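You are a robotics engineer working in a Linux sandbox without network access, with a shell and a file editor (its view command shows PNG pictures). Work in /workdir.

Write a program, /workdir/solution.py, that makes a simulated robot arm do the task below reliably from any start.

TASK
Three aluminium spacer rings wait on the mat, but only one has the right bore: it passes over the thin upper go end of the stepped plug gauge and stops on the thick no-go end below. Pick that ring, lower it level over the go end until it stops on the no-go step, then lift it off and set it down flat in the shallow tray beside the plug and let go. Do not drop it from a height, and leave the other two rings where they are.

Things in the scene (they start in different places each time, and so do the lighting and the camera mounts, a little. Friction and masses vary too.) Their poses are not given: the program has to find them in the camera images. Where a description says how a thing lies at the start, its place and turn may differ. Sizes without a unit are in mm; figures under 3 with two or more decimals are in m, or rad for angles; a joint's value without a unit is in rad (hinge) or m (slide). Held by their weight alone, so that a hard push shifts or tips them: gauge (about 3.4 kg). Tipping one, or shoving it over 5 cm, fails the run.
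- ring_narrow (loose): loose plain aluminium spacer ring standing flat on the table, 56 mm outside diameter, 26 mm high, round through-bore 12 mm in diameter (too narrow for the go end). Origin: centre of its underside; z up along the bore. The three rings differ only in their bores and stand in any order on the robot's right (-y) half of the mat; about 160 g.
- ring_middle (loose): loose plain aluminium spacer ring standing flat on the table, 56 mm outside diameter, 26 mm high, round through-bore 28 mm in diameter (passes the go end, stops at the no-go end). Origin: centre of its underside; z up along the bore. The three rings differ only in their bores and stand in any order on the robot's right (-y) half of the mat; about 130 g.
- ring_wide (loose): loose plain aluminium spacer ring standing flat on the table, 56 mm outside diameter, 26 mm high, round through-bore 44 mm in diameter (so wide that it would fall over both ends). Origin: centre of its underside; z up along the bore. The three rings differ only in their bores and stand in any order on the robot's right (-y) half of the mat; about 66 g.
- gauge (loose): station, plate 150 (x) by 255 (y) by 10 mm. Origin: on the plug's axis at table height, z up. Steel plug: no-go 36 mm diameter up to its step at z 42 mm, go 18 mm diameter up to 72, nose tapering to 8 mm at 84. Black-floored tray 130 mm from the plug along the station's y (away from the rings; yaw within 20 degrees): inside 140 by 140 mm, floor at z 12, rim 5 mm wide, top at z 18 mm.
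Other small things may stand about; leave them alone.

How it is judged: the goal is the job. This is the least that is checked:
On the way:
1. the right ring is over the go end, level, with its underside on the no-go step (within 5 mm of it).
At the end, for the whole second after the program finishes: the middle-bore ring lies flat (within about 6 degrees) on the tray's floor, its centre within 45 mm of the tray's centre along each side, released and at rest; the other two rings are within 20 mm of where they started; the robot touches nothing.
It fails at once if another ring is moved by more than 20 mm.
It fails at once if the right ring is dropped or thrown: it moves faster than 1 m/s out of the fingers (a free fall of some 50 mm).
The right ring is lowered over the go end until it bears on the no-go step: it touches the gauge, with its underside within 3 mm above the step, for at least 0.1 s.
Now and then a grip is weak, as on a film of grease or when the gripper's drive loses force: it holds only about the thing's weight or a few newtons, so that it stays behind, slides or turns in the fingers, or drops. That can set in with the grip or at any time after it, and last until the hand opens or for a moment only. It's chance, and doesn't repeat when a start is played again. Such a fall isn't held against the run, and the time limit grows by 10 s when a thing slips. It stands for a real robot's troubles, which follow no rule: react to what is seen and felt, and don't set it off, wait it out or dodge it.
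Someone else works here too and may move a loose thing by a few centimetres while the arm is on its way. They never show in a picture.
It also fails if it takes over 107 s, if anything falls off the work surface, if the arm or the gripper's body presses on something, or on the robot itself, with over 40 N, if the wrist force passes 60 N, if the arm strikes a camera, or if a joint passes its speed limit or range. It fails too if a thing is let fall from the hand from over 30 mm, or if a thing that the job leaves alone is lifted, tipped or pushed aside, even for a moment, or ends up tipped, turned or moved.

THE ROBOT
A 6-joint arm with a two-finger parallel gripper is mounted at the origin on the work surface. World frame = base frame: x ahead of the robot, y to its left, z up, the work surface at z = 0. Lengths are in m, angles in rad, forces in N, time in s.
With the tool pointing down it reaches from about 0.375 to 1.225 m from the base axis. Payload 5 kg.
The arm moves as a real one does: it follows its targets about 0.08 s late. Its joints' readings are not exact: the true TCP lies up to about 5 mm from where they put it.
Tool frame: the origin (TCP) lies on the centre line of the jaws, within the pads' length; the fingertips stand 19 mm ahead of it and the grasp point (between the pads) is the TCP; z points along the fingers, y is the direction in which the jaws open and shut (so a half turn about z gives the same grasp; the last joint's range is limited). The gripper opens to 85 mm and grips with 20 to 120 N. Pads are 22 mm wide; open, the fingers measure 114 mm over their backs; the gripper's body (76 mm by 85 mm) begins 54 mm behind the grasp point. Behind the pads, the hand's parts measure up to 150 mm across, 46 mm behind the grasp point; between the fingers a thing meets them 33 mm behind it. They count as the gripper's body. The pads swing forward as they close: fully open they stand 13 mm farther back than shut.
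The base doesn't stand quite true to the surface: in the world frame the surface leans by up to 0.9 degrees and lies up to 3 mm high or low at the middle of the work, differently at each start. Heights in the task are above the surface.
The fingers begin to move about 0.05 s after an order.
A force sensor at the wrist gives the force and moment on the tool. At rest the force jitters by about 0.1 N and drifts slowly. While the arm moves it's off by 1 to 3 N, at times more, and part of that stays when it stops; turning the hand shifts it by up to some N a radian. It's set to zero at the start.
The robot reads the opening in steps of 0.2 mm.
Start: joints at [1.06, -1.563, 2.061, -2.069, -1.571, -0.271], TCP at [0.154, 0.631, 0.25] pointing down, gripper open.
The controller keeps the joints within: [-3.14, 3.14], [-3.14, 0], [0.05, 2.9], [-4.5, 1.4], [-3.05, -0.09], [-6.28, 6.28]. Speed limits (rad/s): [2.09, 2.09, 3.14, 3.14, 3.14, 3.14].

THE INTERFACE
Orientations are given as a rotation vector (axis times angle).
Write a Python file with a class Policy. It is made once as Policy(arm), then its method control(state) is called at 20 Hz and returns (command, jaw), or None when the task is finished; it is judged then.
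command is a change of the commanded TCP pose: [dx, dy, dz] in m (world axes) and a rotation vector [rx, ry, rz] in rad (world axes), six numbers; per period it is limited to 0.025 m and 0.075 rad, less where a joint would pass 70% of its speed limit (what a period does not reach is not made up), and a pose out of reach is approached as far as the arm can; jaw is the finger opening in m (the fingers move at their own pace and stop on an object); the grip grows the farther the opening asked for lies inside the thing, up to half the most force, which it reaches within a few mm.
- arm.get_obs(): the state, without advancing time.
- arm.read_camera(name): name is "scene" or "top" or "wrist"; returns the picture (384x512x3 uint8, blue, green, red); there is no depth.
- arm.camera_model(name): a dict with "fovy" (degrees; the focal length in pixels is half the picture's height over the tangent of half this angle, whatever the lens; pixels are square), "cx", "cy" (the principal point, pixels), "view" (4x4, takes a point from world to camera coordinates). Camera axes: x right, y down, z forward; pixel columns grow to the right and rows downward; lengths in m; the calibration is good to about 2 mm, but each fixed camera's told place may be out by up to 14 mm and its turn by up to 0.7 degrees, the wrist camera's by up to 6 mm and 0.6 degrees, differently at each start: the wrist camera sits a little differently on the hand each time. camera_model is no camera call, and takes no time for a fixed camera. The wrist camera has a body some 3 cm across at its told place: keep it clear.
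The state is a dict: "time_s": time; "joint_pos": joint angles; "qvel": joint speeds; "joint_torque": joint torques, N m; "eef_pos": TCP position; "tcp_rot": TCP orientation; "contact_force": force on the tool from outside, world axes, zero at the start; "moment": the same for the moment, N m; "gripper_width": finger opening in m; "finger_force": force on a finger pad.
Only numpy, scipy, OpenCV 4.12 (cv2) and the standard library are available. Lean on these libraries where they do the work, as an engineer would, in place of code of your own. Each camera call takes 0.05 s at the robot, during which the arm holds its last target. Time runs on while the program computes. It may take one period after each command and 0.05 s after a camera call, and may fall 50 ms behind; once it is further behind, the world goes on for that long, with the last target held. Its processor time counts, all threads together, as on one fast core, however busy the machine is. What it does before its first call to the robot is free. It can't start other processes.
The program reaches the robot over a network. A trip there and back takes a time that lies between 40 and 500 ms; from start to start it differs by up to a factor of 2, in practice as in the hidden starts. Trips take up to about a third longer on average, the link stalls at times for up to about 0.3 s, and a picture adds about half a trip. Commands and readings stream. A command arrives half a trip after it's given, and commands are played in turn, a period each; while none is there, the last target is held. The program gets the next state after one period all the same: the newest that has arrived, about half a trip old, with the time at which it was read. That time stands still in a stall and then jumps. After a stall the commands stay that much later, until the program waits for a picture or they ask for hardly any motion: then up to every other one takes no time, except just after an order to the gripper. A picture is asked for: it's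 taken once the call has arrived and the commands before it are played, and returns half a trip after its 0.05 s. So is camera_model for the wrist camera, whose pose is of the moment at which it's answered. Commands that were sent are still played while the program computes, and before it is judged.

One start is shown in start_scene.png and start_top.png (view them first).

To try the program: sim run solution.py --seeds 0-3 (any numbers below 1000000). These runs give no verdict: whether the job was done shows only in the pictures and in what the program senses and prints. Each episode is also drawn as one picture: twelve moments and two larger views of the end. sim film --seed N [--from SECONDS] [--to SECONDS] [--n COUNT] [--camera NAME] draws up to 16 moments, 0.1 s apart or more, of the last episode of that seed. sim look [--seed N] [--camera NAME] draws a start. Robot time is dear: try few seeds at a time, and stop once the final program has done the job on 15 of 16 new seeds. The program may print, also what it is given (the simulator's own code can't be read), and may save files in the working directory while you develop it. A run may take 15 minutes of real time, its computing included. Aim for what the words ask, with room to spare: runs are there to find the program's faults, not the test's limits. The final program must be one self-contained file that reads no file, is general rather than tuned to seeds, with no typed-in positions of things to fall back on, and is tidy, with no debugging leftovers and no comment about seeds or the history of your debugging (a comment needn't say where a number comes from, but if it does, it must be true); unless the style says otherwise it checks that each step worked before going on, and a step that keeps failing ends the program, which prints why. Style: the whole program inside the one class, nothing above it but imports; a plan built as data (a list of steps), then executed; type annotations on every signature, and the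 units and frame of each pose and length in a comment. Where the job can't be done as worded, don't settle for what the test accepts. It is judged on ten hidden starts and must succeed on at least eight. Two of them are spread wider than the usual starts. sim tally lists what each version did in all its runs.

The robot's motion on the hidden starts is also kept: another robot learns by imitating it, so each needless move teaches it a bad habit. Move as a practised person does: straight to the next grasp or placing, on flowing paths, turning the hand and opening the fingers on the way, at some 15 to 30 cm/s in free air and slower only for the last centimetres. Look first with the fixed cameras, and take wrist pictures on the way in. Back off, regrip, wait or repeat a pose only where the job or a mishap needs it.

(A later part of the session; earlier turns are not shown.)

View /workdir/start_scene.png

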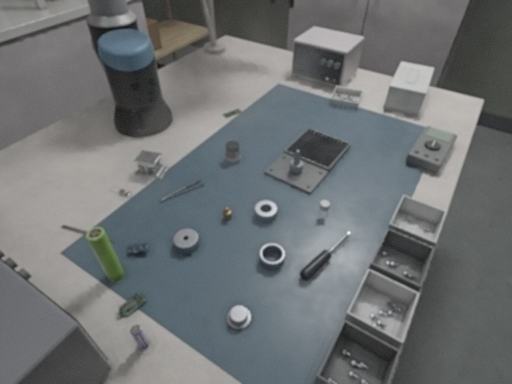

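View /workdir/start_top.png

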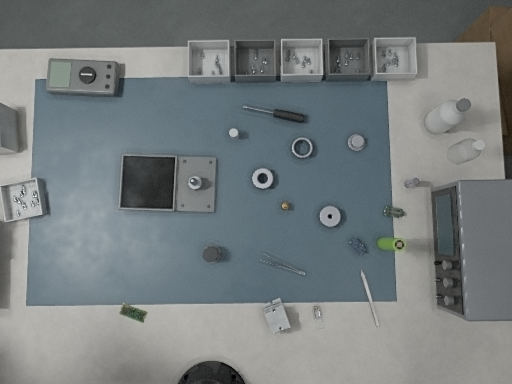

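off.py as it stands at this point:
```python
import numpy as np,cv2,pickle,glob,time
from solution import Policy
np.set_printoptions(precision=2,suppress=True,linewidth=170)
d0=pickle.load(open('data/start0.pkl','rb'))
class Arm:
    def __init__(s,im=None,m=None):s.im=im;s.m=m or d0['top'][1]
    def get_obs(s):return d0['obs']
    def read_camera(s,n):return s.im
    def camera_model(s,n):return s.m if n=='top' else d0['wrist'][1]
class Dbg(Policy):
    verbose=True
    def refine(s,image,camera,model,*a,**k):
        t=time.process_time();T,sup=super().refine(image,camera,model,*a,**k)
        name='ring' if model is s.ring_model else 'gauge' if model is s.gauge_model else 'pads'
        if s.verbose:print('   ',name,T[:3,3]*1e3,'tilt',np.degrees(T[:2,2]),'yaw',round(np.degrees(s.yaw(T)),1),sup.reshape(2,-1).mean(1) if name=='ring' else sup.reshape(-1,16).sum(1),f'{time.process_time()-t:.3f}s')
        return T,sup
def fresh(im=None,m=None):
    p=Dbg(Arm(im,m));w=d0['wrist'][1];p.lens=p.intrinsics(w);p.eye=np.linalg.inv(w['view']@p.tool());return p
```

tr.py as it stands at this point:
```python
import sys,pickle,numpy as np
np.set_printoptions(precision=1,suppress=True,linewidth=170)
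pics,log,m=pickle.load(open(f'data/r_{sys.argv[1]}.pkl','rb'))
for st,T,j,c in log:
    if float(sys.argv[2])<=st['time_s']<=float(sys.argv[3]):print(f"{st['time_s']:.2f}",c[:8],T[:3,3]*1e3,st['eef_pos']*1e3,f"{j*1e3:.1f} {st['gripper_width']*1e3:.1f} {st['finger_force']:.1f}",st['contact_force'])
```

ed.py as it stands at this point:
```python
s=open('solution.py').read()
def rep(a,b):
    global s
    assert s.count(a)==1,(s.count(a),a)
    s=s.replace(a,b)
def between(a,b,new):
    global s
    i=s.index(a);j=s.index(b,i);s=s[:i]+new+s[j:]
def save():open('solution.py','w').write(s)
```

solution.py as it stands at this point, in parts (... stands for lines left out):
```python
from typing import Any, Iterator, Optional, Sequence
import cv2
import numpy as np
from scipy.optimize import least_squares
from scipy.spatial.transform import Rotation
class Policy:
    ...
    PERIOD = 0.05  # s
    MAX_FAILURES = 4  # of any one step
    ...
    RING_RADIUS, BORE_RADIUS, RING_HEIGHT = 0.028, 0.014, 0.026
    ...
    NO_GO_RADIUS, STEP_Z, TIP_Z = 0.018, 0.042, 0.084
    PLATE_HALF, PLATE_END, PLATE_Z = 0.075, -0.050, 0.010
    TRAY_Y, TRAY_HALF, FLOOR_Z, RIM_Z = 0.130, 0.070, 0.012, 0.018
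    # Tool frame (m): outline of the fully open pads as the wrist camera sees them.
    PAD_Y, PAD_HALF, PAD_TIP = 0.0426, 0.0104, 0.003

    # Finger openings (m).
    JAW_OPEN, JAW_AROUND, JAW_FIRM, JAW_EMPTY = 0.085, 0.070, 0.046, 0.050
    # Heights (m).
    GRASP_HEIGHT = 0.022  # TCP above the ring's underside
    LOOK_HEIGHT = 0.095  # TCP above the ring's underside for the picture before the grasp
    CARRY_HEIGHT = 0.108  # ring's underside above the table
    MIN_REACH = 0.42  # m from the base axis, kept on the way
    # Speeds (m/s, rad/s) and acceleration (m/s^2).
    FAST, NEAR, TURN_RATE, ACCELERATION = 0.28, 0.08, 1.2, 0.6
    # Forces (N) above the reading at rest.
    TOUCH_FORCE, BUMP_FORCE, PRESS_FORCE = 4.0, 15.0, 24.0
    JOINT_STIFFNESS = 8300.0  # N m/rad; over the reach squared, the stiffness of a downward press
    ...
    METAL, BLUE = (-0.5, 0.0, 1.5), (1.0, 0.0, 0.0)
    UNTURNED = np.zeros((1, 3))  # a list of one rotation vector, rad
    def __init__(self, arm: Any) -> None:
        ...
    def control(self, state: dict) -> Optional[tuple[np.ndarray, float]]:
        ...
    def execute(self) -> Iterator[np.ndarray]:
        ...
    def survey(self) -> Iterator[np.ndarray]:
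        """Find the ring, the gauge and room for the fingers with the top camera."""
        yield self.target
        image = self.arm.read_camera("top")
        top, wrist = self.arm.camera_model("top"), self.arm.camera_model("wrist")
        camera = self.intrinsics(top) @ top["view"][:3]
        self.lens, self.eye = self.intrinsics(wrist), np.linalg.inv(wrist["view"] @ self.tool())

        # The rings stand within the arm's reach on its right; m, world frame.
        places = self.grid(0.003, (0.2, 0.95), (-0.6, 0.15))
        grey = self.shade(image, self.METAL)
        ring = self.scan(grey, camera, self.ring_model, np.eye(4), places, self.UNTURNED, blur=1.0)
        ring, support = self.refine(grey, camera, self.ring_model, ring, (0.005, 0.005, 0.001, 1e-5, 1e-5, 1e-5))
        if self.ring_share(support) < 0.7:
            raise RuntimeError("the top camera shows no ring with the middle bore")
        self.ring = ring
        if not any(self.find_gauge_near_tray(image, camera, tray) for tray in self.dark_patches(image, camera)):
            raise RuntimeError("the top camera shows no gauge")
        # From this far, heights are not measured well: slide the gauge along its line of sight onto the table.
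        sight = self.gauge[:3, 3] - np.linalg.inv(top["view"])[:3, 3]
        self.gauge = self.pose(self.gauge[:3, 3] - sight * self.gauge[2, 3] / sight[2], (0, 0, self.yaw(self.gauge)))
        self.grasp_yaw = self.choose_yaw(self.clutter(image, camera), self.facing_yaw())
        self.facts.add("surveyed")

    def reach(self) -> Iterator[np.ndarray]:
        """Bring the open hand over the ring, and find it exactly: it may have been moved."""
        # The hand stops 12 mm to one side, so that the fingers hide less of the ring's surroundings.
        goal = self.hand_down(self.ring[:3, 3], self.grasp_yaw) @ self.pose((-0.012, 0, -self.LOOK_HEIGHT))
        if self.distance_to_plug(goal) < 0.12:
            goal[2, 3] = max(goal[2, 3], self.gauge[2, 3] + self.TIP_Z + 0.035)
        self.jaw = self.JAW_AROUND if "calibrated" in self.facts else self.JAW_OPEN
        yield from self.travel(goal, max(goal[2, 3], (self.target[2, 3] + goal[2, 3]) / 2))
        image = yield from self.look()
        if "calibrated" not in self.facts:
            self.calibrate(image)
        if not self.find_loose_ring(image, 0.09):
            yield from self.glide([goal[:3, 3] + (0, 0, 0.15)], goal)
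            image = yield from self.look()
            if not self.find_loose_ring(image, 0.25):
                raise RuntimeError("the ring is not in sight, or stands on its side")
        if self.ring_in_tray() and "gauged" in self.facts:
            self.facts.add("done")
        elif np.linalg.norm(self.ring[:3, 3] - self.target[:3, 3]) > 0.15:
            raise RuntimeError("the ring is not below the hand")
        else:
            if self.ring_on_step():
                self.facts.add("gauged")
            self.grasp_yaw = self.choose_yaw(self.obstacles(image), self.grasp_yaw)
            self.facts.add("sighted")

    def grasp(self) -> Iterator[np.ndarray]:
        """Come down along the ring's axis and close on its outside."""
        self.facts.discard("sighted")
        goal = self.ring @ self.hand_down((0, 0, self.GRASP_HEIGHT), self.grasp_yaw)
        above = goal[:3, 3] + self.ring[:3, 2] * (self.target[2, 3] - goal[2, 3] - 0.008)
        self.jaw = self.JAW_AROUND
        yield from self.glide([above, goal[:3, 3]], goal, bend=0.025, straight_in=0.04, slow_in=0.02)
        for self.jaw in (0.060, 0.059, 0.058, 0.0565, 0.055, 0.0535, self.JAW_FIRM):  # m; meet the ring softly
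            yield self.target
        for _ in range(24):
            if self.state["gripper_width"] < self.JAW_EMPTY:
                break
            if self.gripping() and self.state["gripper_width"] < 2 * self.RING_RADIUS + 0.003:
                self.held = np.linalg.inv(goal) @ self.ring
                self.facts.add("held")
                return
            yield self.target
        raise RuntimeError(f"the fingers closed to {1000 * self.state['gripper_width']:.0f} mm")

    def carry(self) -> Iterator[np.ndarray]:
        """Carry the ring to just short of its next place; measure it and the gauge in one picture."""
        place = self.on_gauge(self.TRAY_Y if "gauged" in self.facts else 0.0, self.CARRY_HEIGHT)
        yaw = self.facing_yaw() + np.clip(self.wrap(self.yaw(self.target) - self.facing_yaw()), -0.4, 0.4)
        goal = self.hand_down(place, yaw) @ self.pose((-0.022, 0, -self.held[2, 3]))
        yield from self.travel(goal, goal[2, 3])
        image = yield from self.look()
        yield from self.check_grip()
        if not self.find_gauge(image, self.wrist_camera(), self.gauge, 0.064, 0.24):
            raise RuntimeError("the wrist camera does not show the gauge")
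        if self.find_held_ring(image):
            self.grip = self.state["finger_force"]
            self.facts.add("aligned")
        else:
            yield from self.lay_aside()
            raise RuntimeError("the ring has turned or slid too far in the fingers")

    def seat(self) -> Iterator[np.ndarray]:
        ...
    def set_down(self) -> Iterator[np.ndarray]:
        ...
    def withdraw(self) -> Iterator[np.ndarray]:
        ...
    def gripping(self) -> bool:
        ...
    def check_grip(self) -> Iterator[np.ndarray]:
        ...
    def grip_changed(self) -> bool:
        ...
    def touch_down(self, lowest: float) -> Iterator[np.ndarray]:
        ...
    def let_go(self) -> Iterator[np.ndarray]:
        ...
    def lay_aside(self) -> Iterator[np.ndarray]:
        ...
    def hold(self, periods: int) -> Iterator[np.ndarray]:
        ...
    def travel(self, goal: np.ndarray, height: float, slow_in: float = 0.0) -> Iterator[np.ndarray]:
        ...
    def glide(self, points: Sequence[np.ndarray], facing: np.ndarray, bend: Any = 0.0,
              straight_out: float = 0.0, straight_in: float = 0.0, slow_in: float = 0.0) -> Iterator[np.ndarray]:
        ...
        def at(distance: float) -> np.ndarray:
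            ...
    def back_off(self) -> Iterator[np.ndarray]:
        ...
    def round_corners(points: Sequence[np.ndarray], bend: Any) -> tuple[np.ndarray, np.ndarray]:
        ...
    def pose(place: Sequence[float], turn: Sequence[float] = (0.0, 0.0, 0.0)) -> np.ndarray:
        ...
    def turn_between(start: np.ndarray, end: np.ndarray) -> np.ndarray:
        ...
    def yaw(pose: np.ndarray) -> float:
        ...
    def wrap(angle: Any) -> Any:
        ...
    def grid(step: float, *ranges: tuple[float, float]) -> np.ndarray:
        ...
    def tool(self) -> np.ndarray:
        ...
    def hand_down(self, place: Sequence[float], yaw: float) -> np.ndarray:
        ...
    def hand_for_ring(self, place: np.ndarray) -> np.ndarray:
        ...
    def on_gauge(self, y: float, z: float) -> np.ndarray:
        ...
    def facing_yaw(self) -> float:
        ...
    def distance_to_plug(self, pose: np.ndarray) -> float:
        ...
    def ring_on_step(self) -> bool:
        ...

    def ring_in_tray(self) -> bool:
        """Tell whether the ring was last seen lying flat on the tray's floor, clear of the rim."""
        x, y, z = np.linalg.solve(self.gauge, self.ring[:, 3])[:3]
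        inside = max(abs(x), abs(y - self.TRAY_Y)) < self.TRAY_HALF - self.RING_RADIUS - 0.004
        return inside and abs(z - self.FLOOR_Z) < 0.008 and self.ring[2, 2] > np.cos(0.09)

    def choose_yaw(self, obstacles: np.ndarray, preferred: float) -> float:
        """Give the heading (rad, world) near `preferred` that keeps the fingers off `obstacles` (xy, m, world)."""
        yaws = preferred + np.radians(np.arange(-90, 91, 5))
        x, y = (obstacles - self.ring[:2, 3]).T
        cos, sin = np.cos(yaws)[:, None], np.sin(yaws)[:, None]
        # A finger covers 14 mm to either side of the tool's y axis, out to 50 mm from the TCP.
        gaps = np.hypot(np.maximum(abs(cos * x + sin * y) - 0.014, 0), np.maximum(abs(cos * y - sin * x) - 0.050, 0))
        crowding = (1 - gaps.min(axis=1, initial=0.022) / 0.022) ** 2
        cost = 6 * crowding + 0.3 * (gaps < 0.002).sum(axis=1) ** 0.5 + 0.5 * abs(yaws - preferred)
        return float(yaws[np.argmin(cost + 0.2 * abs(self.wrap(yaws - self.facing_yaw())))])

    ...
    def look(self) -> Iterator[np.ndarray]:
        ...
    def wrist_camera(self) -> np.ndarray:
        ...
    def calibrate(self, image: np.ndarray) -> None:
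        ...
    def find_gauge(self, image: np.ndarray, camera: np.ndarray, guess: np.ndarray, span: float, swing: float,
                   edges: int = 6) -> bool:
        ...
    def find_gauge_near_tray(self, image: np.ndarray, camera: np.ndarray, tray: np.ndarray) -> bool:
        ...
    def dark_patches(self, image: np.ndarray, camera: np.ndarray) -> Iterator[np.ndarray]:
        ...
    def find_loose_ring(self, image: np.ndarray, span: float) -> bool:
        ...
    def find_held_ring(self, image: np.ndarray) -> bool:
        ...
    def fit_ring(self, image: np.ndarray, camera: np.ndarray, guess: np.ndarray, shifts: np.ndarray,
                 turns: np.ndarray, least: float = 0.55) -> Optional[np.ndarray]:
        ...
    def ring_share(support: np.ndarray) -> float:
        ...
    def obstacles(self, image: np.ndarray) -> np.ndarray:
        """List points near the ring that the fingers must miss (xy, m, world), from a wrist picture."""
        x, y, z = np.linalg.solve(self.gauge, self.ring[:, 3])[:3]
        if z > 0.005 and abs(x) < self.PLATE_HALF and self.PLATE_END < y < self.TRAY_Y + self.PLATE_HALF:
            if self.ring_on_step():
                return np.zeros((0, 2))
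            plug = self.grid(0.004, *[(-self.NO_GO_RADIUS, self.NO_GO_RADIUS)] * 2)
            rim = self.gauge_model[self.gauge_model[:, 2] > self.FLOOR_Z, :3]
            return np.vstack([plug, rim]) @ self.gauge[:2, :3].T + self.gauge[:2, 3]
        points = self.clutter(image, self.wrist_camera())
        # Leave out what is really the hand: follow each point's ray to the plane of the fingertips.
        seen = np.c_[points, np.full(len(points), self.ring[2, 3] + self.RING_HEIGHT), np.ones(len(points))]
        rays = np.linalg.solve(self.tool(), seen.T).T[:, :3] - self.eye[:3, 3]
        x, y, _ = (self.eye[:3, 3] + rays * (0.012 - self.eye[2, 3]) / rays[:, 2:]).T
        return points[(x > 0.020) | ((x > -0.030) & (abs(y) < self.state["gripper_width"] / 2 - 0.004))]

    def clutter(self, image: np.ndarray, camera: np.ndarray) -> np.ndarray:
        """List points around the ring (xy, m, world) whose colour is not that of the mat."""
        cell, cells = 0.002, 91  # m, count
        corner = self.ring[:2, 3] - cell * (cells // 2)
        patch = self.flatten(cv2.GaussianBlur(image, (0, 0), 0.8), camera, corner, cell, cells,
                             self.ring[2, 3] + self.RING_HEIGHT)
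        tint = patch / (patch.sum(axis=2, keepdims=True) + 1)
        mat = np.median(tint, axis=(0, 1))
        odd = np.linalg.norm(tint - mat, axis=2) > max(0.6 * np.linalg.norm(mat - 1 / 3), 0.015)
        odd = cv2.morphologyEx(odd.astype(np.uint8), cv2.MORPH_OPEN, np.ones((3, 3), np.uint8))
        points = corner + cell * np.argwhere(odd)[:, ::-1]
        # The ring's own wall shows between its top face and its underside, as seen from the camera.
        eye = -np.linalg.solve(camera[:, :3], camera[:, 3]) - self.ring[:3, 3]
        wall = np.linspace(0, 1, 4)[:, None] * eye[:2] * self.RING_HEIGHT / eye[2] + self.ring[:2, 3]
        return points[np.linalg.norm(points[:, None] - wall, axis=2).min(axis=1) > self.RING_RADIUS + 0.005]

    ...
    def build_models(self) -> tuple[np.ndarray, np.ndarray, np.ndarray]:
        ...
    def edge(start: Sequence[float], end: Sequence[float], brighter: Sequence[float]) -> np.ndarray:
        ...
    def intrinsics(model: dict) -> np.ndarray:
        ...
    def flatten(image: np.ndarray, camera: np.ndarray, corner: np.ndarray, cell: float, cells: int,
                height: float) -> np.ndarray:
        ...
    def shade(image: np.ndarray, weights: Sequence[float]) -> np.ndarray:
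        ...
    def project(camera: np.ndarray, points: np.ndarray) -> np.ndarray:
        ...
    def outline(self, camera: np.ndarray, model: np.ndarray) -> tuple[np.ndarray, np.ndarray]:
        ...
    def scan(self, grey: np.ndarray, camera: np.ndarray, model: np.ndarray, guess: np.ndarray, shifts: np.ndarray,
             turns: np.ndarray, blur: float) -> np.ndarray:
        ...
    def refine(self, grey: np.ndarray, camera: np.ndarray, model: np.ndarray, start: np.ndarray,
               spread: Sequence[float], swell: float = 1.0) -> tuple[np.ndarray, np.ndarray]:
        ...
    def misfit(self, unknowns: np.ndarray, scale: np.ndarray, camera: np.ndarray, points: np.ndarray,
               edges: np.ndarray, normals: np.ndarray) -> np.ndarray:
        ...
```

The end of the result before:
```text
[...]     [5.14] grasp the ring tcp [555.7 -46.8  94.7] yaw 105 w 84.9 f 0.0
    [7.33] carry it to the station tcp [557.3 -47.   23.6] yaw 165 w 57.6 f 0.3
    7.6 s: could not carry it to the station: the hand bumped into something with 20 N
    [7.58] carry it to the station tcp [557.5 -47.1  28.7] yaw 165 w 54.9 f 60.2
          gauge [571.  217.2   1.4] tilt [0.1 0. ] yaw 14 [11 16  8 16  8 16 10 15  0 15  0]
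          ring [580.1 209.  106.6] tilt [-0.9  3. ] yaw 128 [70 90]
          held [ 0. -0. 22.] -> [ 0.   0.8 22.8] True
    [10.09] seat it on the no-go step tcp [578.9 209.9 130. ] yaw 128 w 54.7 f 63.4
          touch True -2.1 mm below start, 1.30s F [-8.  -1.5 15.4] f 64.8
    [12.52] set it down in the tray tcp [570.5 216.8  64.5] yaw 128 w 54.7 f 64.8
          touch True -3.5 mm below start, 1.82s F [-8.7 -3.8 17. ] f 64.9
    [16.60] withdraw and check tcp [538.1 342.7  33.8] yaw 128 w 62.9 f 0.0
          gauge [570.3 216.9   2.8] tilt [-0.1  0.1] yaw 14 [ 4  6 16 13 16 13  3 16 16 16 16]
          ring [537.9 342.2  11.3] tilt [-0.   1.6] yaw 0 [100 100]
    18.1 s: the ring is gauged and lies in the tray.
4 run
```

```bash
cd /workdir; cat > obs.py <<'E'
from off import *
Dbg.verbose=False
rows=[]
for f in sorted(glob.glob('data/r_*')):
    pics,log,m=pickle.load(open(f,'rb'))
    p=fresh(pics[0][1],m['top']);list(p.survey());cam=p.intrinsics(m['top'])@m['top']['view'][:3]
    def draw(im,cam,pts,yaw):
        c=p.ring[:2,3]-.11;v=p.flatten(im,cam,c,.001,220,p.ring[2,3]+.026).astype(np.uint8)
        for q in ((pts-c)*1e3).astype(int):v[q[1],q[0]]=(0,0,255)
        for s in(-1,1):
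            b=np.array([[-14,35*s],[14,35*s],[14,50*s],[-14,50*s]])@np.array([[np.cos(yaw),np.sin(yaw)],[-np.sin(yaw),np.cos(yaw)]])+110
            cv2.polylines(v,[b.astype(np.int32)],True,(0,255,0))
        return v
    a=draw(pics[0][1],cam,p.clutter(pics[0][1],cam),p.grasp_yaw)
    n,im,o,eye,g,r,facts=pics[1];p.state=o;p.target=p.tool();p.calibrate(im);p.find_loose_ring(im,.09);ob=p.obstacles(im)
    y=p.choose_yaw(ob,p.yaw(p.target));print(f,np.degrees([p.grasp_yaw,p.yaw(p.target),y]).round())
    rows.append(cv2.putText(np.hstack([a,draw(im,p.wrist_camera(),ob,y)]),f[7:-4],(3,14),0,.5,(0,255,255)))
while len(rows)%4:rows.append(rows[0]*0)
cv2.imwrite('v.png',np.vstack([np.hstack(rows[i:i+4]) for i in range(0,len(rows),4)]))
E
python3 obs.py; python3 tr.py 553_35 7.1 7.9
```

View /workdir/v.png

```text
data/r_455_61.pkl [77. 77. 77.]
data/r_459_324.pkl [71. 71. 71.]
data/r_478_37.pkl [73. 73. 73.]
data/r_515_215.pkl [96. 96. 81.]
data/r_552_328.pkl [81. 81. 71.]
data/r_553_35.pkl [105. 105. 165.]
data/r_566_45.pkl [75. 75. 75.]
data/r_567_194.pkl [85. 85. 85.]
data/r_593_297.pkl [79. 79. 79.]
data/r_638_298.pkl [100. 100. 125.]
data/r_652_136.pkl [101. 101. 101.]
7.12 grasp th [557.3 -47.   23.6] [557.2 -47.   23.7] 46.0 68.6 0.0 [-0.1 -0.  -0.7]
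7.17 grasp th [557.3 -47.   23.6] [557.2 -47.   23.5] 46.0 61.8 0.0 [ 0.1 -0.1 -0.2]
7.22 grasp th [557.3 -47.   23.6] [557.3 -47.   23.5] 46.0 60.0 0.0 [-0.1  0.1 -0.1]
7.28 grasp th [557.3 -47.   23.6] [557.3 -47.   23.5] 46.0 58.5 0.0 [ 0.  -0.  -0.1]
7.33 carry it [557.3 -47.   23.9] [557.3 -47.   23.5] 46.0 57.6 0.3 [-0.1  0.2  0.4]
7.39 carry it [557.4 -47.   25.1] [557.5 -47.1  23.7] 46.0 55.9 28.0 [-4.8  1.7 19.3]
7.44 carry it [557.4 -47.   26.3] [557.8 -47.2  24. ] 46.0 54.9 57.2 [-5.3  1.8 23.6]
7.49 carry it [557.4 -47.1  27.5] [557.9 -47.2  24.1] 46.0 54.9 60.2 [-2.6  1.2 14.4]
7.53 carry it [557.5 -47.1  28.7] [557.9 -47.2  24.1] 46.0 54.9 60.2 [-2.5  1.2 14.1]
7.58 carry it [557.5 -47.1  29. ] [557.9 -47.2  24.1] 46.0 54.9 60.2 [-2.5  1.2 14. ]
7.62 carry it [557.5 -47.1  30. ] [557.9 -47.2  24.1] 46.0 54.9 60.2 [-2.6  1.2 13.9]
7.66 carry it [557.5 -47.1  32.3] [557.9 -47.2  24.1] 46.0 54.9 60.2 [-2.4  1.3 13.8]
7.71 carry it [557.5 -47.1  36. ] [557.9 -47.2  24.1] 46.0 54.9 60.2 [-2.4  1.1 13.9]
7.79 carry it [557.5 -47.1  41.2] [557.9 -47.2  24.2] 46.0 54.7 61.4 [0.2 0.4 8.1]
7.83 carry it [557.5 -47.1  48. ] [557.8 -47.2  24.3] 46.0 54.7 63.2 [ 0.7  0.1 -1.1]
7.88 carry it [557.5 -47.1  56.2] [557.4 -47.   24.8] 46.0 54.7 63.3 [-0.5  0.3 -1.7]
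```

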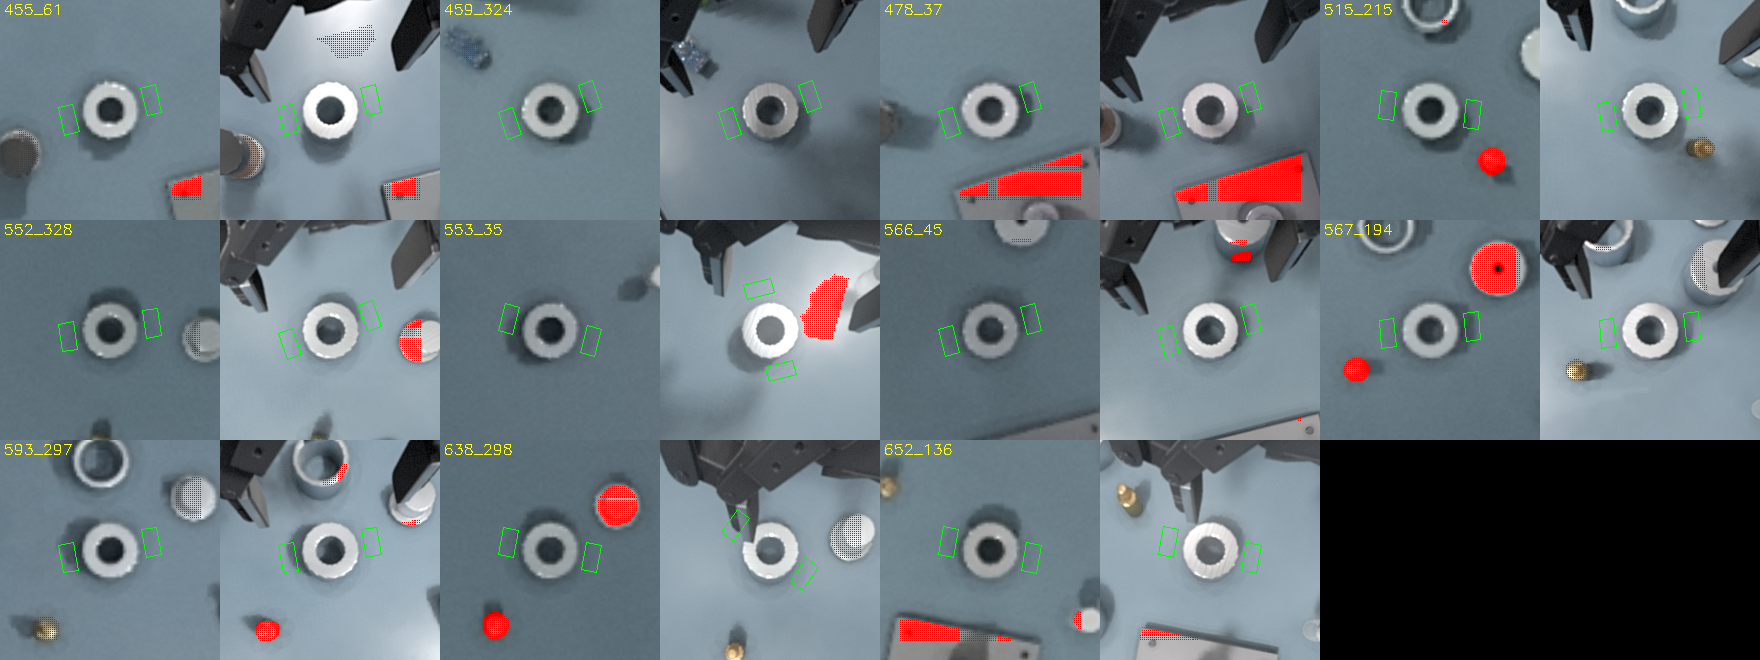

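```bash
cd /workdir; python3 - <<'E'
from ed import *
between("    def reach(self)","    def grasp(self)",
'''    def reach(self) -> Iterator[np.ndarray]:
        """Bring the open hand over the ring, and find it exactly: it may have been moved."""
        for _ in range(3):
            # The hand stops 18 mm to one side, so that the fingers hide less of the ring's surroundings.
            goal = self.hand_down(self.ring[:3, 3], self.grasp_yaw) @ self.pose((-0.018, 0, -self.LOOK_HEIGHT))
            if self.distance_to_plug(goal) < 0.12:
                goal[2, 3] = max(goal[2, 3], self.gauge[2, 3] + self.TIP_Z + 0.030)
            self.jaw = self.JAW_AROUND if "calibrated" in self.facts else self.JAW_OPEN
            yield from self.travel(goal, max(goal[2, 3], (self.target[2, 3] + goal[2, 3]) / 2))
            image = yield from self.look()
            if "calibrated" not in self.facts:
                self.calibrate(image)
            if not self.find_loose_ring(image, 0.09):
                yield from self.glide([goal[:3, 3] + (0, 0, 0.15)], goal)
                image = yield from self.look()
                if not self.find_loose_ring(image, 0.25):
                    raise RuntimeError("the ring is not in sight, or stands on its side")
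                continue
            if self.ring_in_tray() and "gauged" in self.facts:
                self.facts.add("done")
                return
            if self.ring_on_step():
                self.facts.add("gauged")
            self.grasp_yaw = self.choose_yaw(self.obstacles(image), self.grasp_yaw, 0.016)
            fingers = self.hand_down(self.ring[:3, 3], self.grasp_yaw) @ ((0, 0), (-0.05, 0.05), (0, 0), (1, 1))
            if self.in_view(fingers[:2].T).all():
                self.facts.add("sighted")
                return
        raise RuntimeError("there is no clear view of where the fingers must go")

''')
rep("LOOK_HEIGHT = 0.095","LOOK_HEIGHT = 0.105")
rep("self.choose_yaw(self.clutter(image, camera), self.facing_yaw())","self.choose_yaw(self.clutter(image, camera), self.facing_yaw(), 0.025)")
between("        for self.jaw in (","    def carry(",
'''        # The pads swing forward as they squeeze: close softly, and rise 0.6 mm to spare the ring the press.
        for opening, rise in zip((60, 59, 58, 56.5, 55, 53.5), (0, 0, 0, 0.2, 0.4, 0.6)):  # mm
            self.jaw = opening / 1000
            yield self.pose((0, 0, rise / 1000)) @ goal
        self.jaw = self.JAW_FIRM
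        for _ in range(20):
            if self.state["gripper_width"] < self.JAW_EMPTY or self.state["finger_force"] > 40.0:
                break
            yield self.target
        if not self.gripping() or self.state["gripper_width"] > 2 * self.RING_RADIUS + 0.003:
            raise RuntimeError(f"the fingers stopped at {1000 * self.state['gripper_width']:.0f} mm")
        self.held = np.linalg.inv(goal) @ self.ring
        self.facts.add("held")

''')
rep("""    def choose_yaw(self, obstacles: np.ndarray, preferred: float) -> float:
        \"\"\"Give the heading (rad, world) near `preferred` that keeps the fingers off `obstacles` (xy, m, world).\"\"\"""",
"""    def choose_yaw(self, obstacles: np.ndarray, preferred: float, room: float) -> float:
        \"\"\"Give a heading near `preferred` (rad) with the fingers `room` (m) off `obstacles` (xy, m), all in world.\"\"\"""")
rep("initial=0.022) / 0.022)","initial=room) / room)")
between("        points = self.clutter(image, self.wrist_camera())","        points = corner + cell",
'''        points = self.clutter(image, self.wrist_camera())
        return points[self.in_view(points)]

    def in_view(self, points: np.ndarray) -> np.ndarray:
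        """Tell which points level with the ring's top (xy, m, world) the hand does not hide from its camera."""
        points = np.c_[points, np.full(len(points), self.ring[2, 3] + self.RING_HEIGHT), np.ones(len(points))]
        rays = np.linalg.solve(self.tool(), points.T).T[:, :3] - self.eye[:3, 3]
        x, y, _ = (self.eye[:3, 3] + rays * (0.010 - self.eye[2, 3]) / rays[:, 2:]).T  # at the fingertips, tool frame
        return (x > 0.020) | ((x > -0.030) & (abs(y) < self.state["gripper_width"] / 2 - 0.006))

    def clutter(self, image: np.ndarray, camera: np.ndarray) -> np.ndarray:
        """List points on the outlines of things around the ring (xy, m, world)."""
        cell, cells = 0.002, 91  # m, count
        corner = self.ring[:2, 3] - cell * (cells // 2)
        patch = self.flatten(cv2.GaussianBlur(image, (0, 0), 0.8), camera, corner, cell, cells,
                             self.ring[2, 3] + self.RING_HEIGHT)
        # Shadows keep the mat's tint and glare changes it gradually; things change it sharply or show bright ridges.
        bright = patch.sum(axis=2) + 30
        tint = cv2.morphologyEx((patch[..., 0] - patch[..., 2]) / bright, cv2.MORPH_GRADIENT, np.ones((4, 4), np.uint8))
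        ridge = cv2.morphologyEx(bright, cv2.MORPH_TOPHAT, np.ones((7, 7), np.uint8)) / bright
        odd = cv2.medianBlur(((tint > 0.035) | (ridge > 0.18)).astype(np.uint8), 3)
''')
rep("self.RING_RADIUS + 0.005]","self.RING_RADIUS + 0.007]")
rep("np.ones((4, 4), np.uint8)","np.ones((3, 3), np.uint8)")
rep("tint > 0.035","tint > 0.028")
save()
E
sed -i 's/p.choose_yaw(ob,p.yaw(p.target))/p.choose_yaw(ob,p.yaw(p.target),.016)/' obs.py; python3 obs.py
```

View /workdir/v.png

```text
data/r_455_61.pkl [77. 77. 77.]
data/r_459_324.pkl [71. 71. 71.]
data/r_478_37.pkl [73. 73. 73.]
data/r_515_215.pkl [86. 96. 86.]
data/r_552_328.pkl [81. 81. 81.]
data/r_553_35.pkl [105. 105. 105.]
data/r_566_45.pkl [75. 75. 75.]
data/r_567_194.pkl [100.  85.  85.]
data/r_593_297.pkl [84. 79. 79.]
data/r_638_298.pkl [110. 100. 120.]
data/r_652_136.pkl [101. 101. 101.]
```

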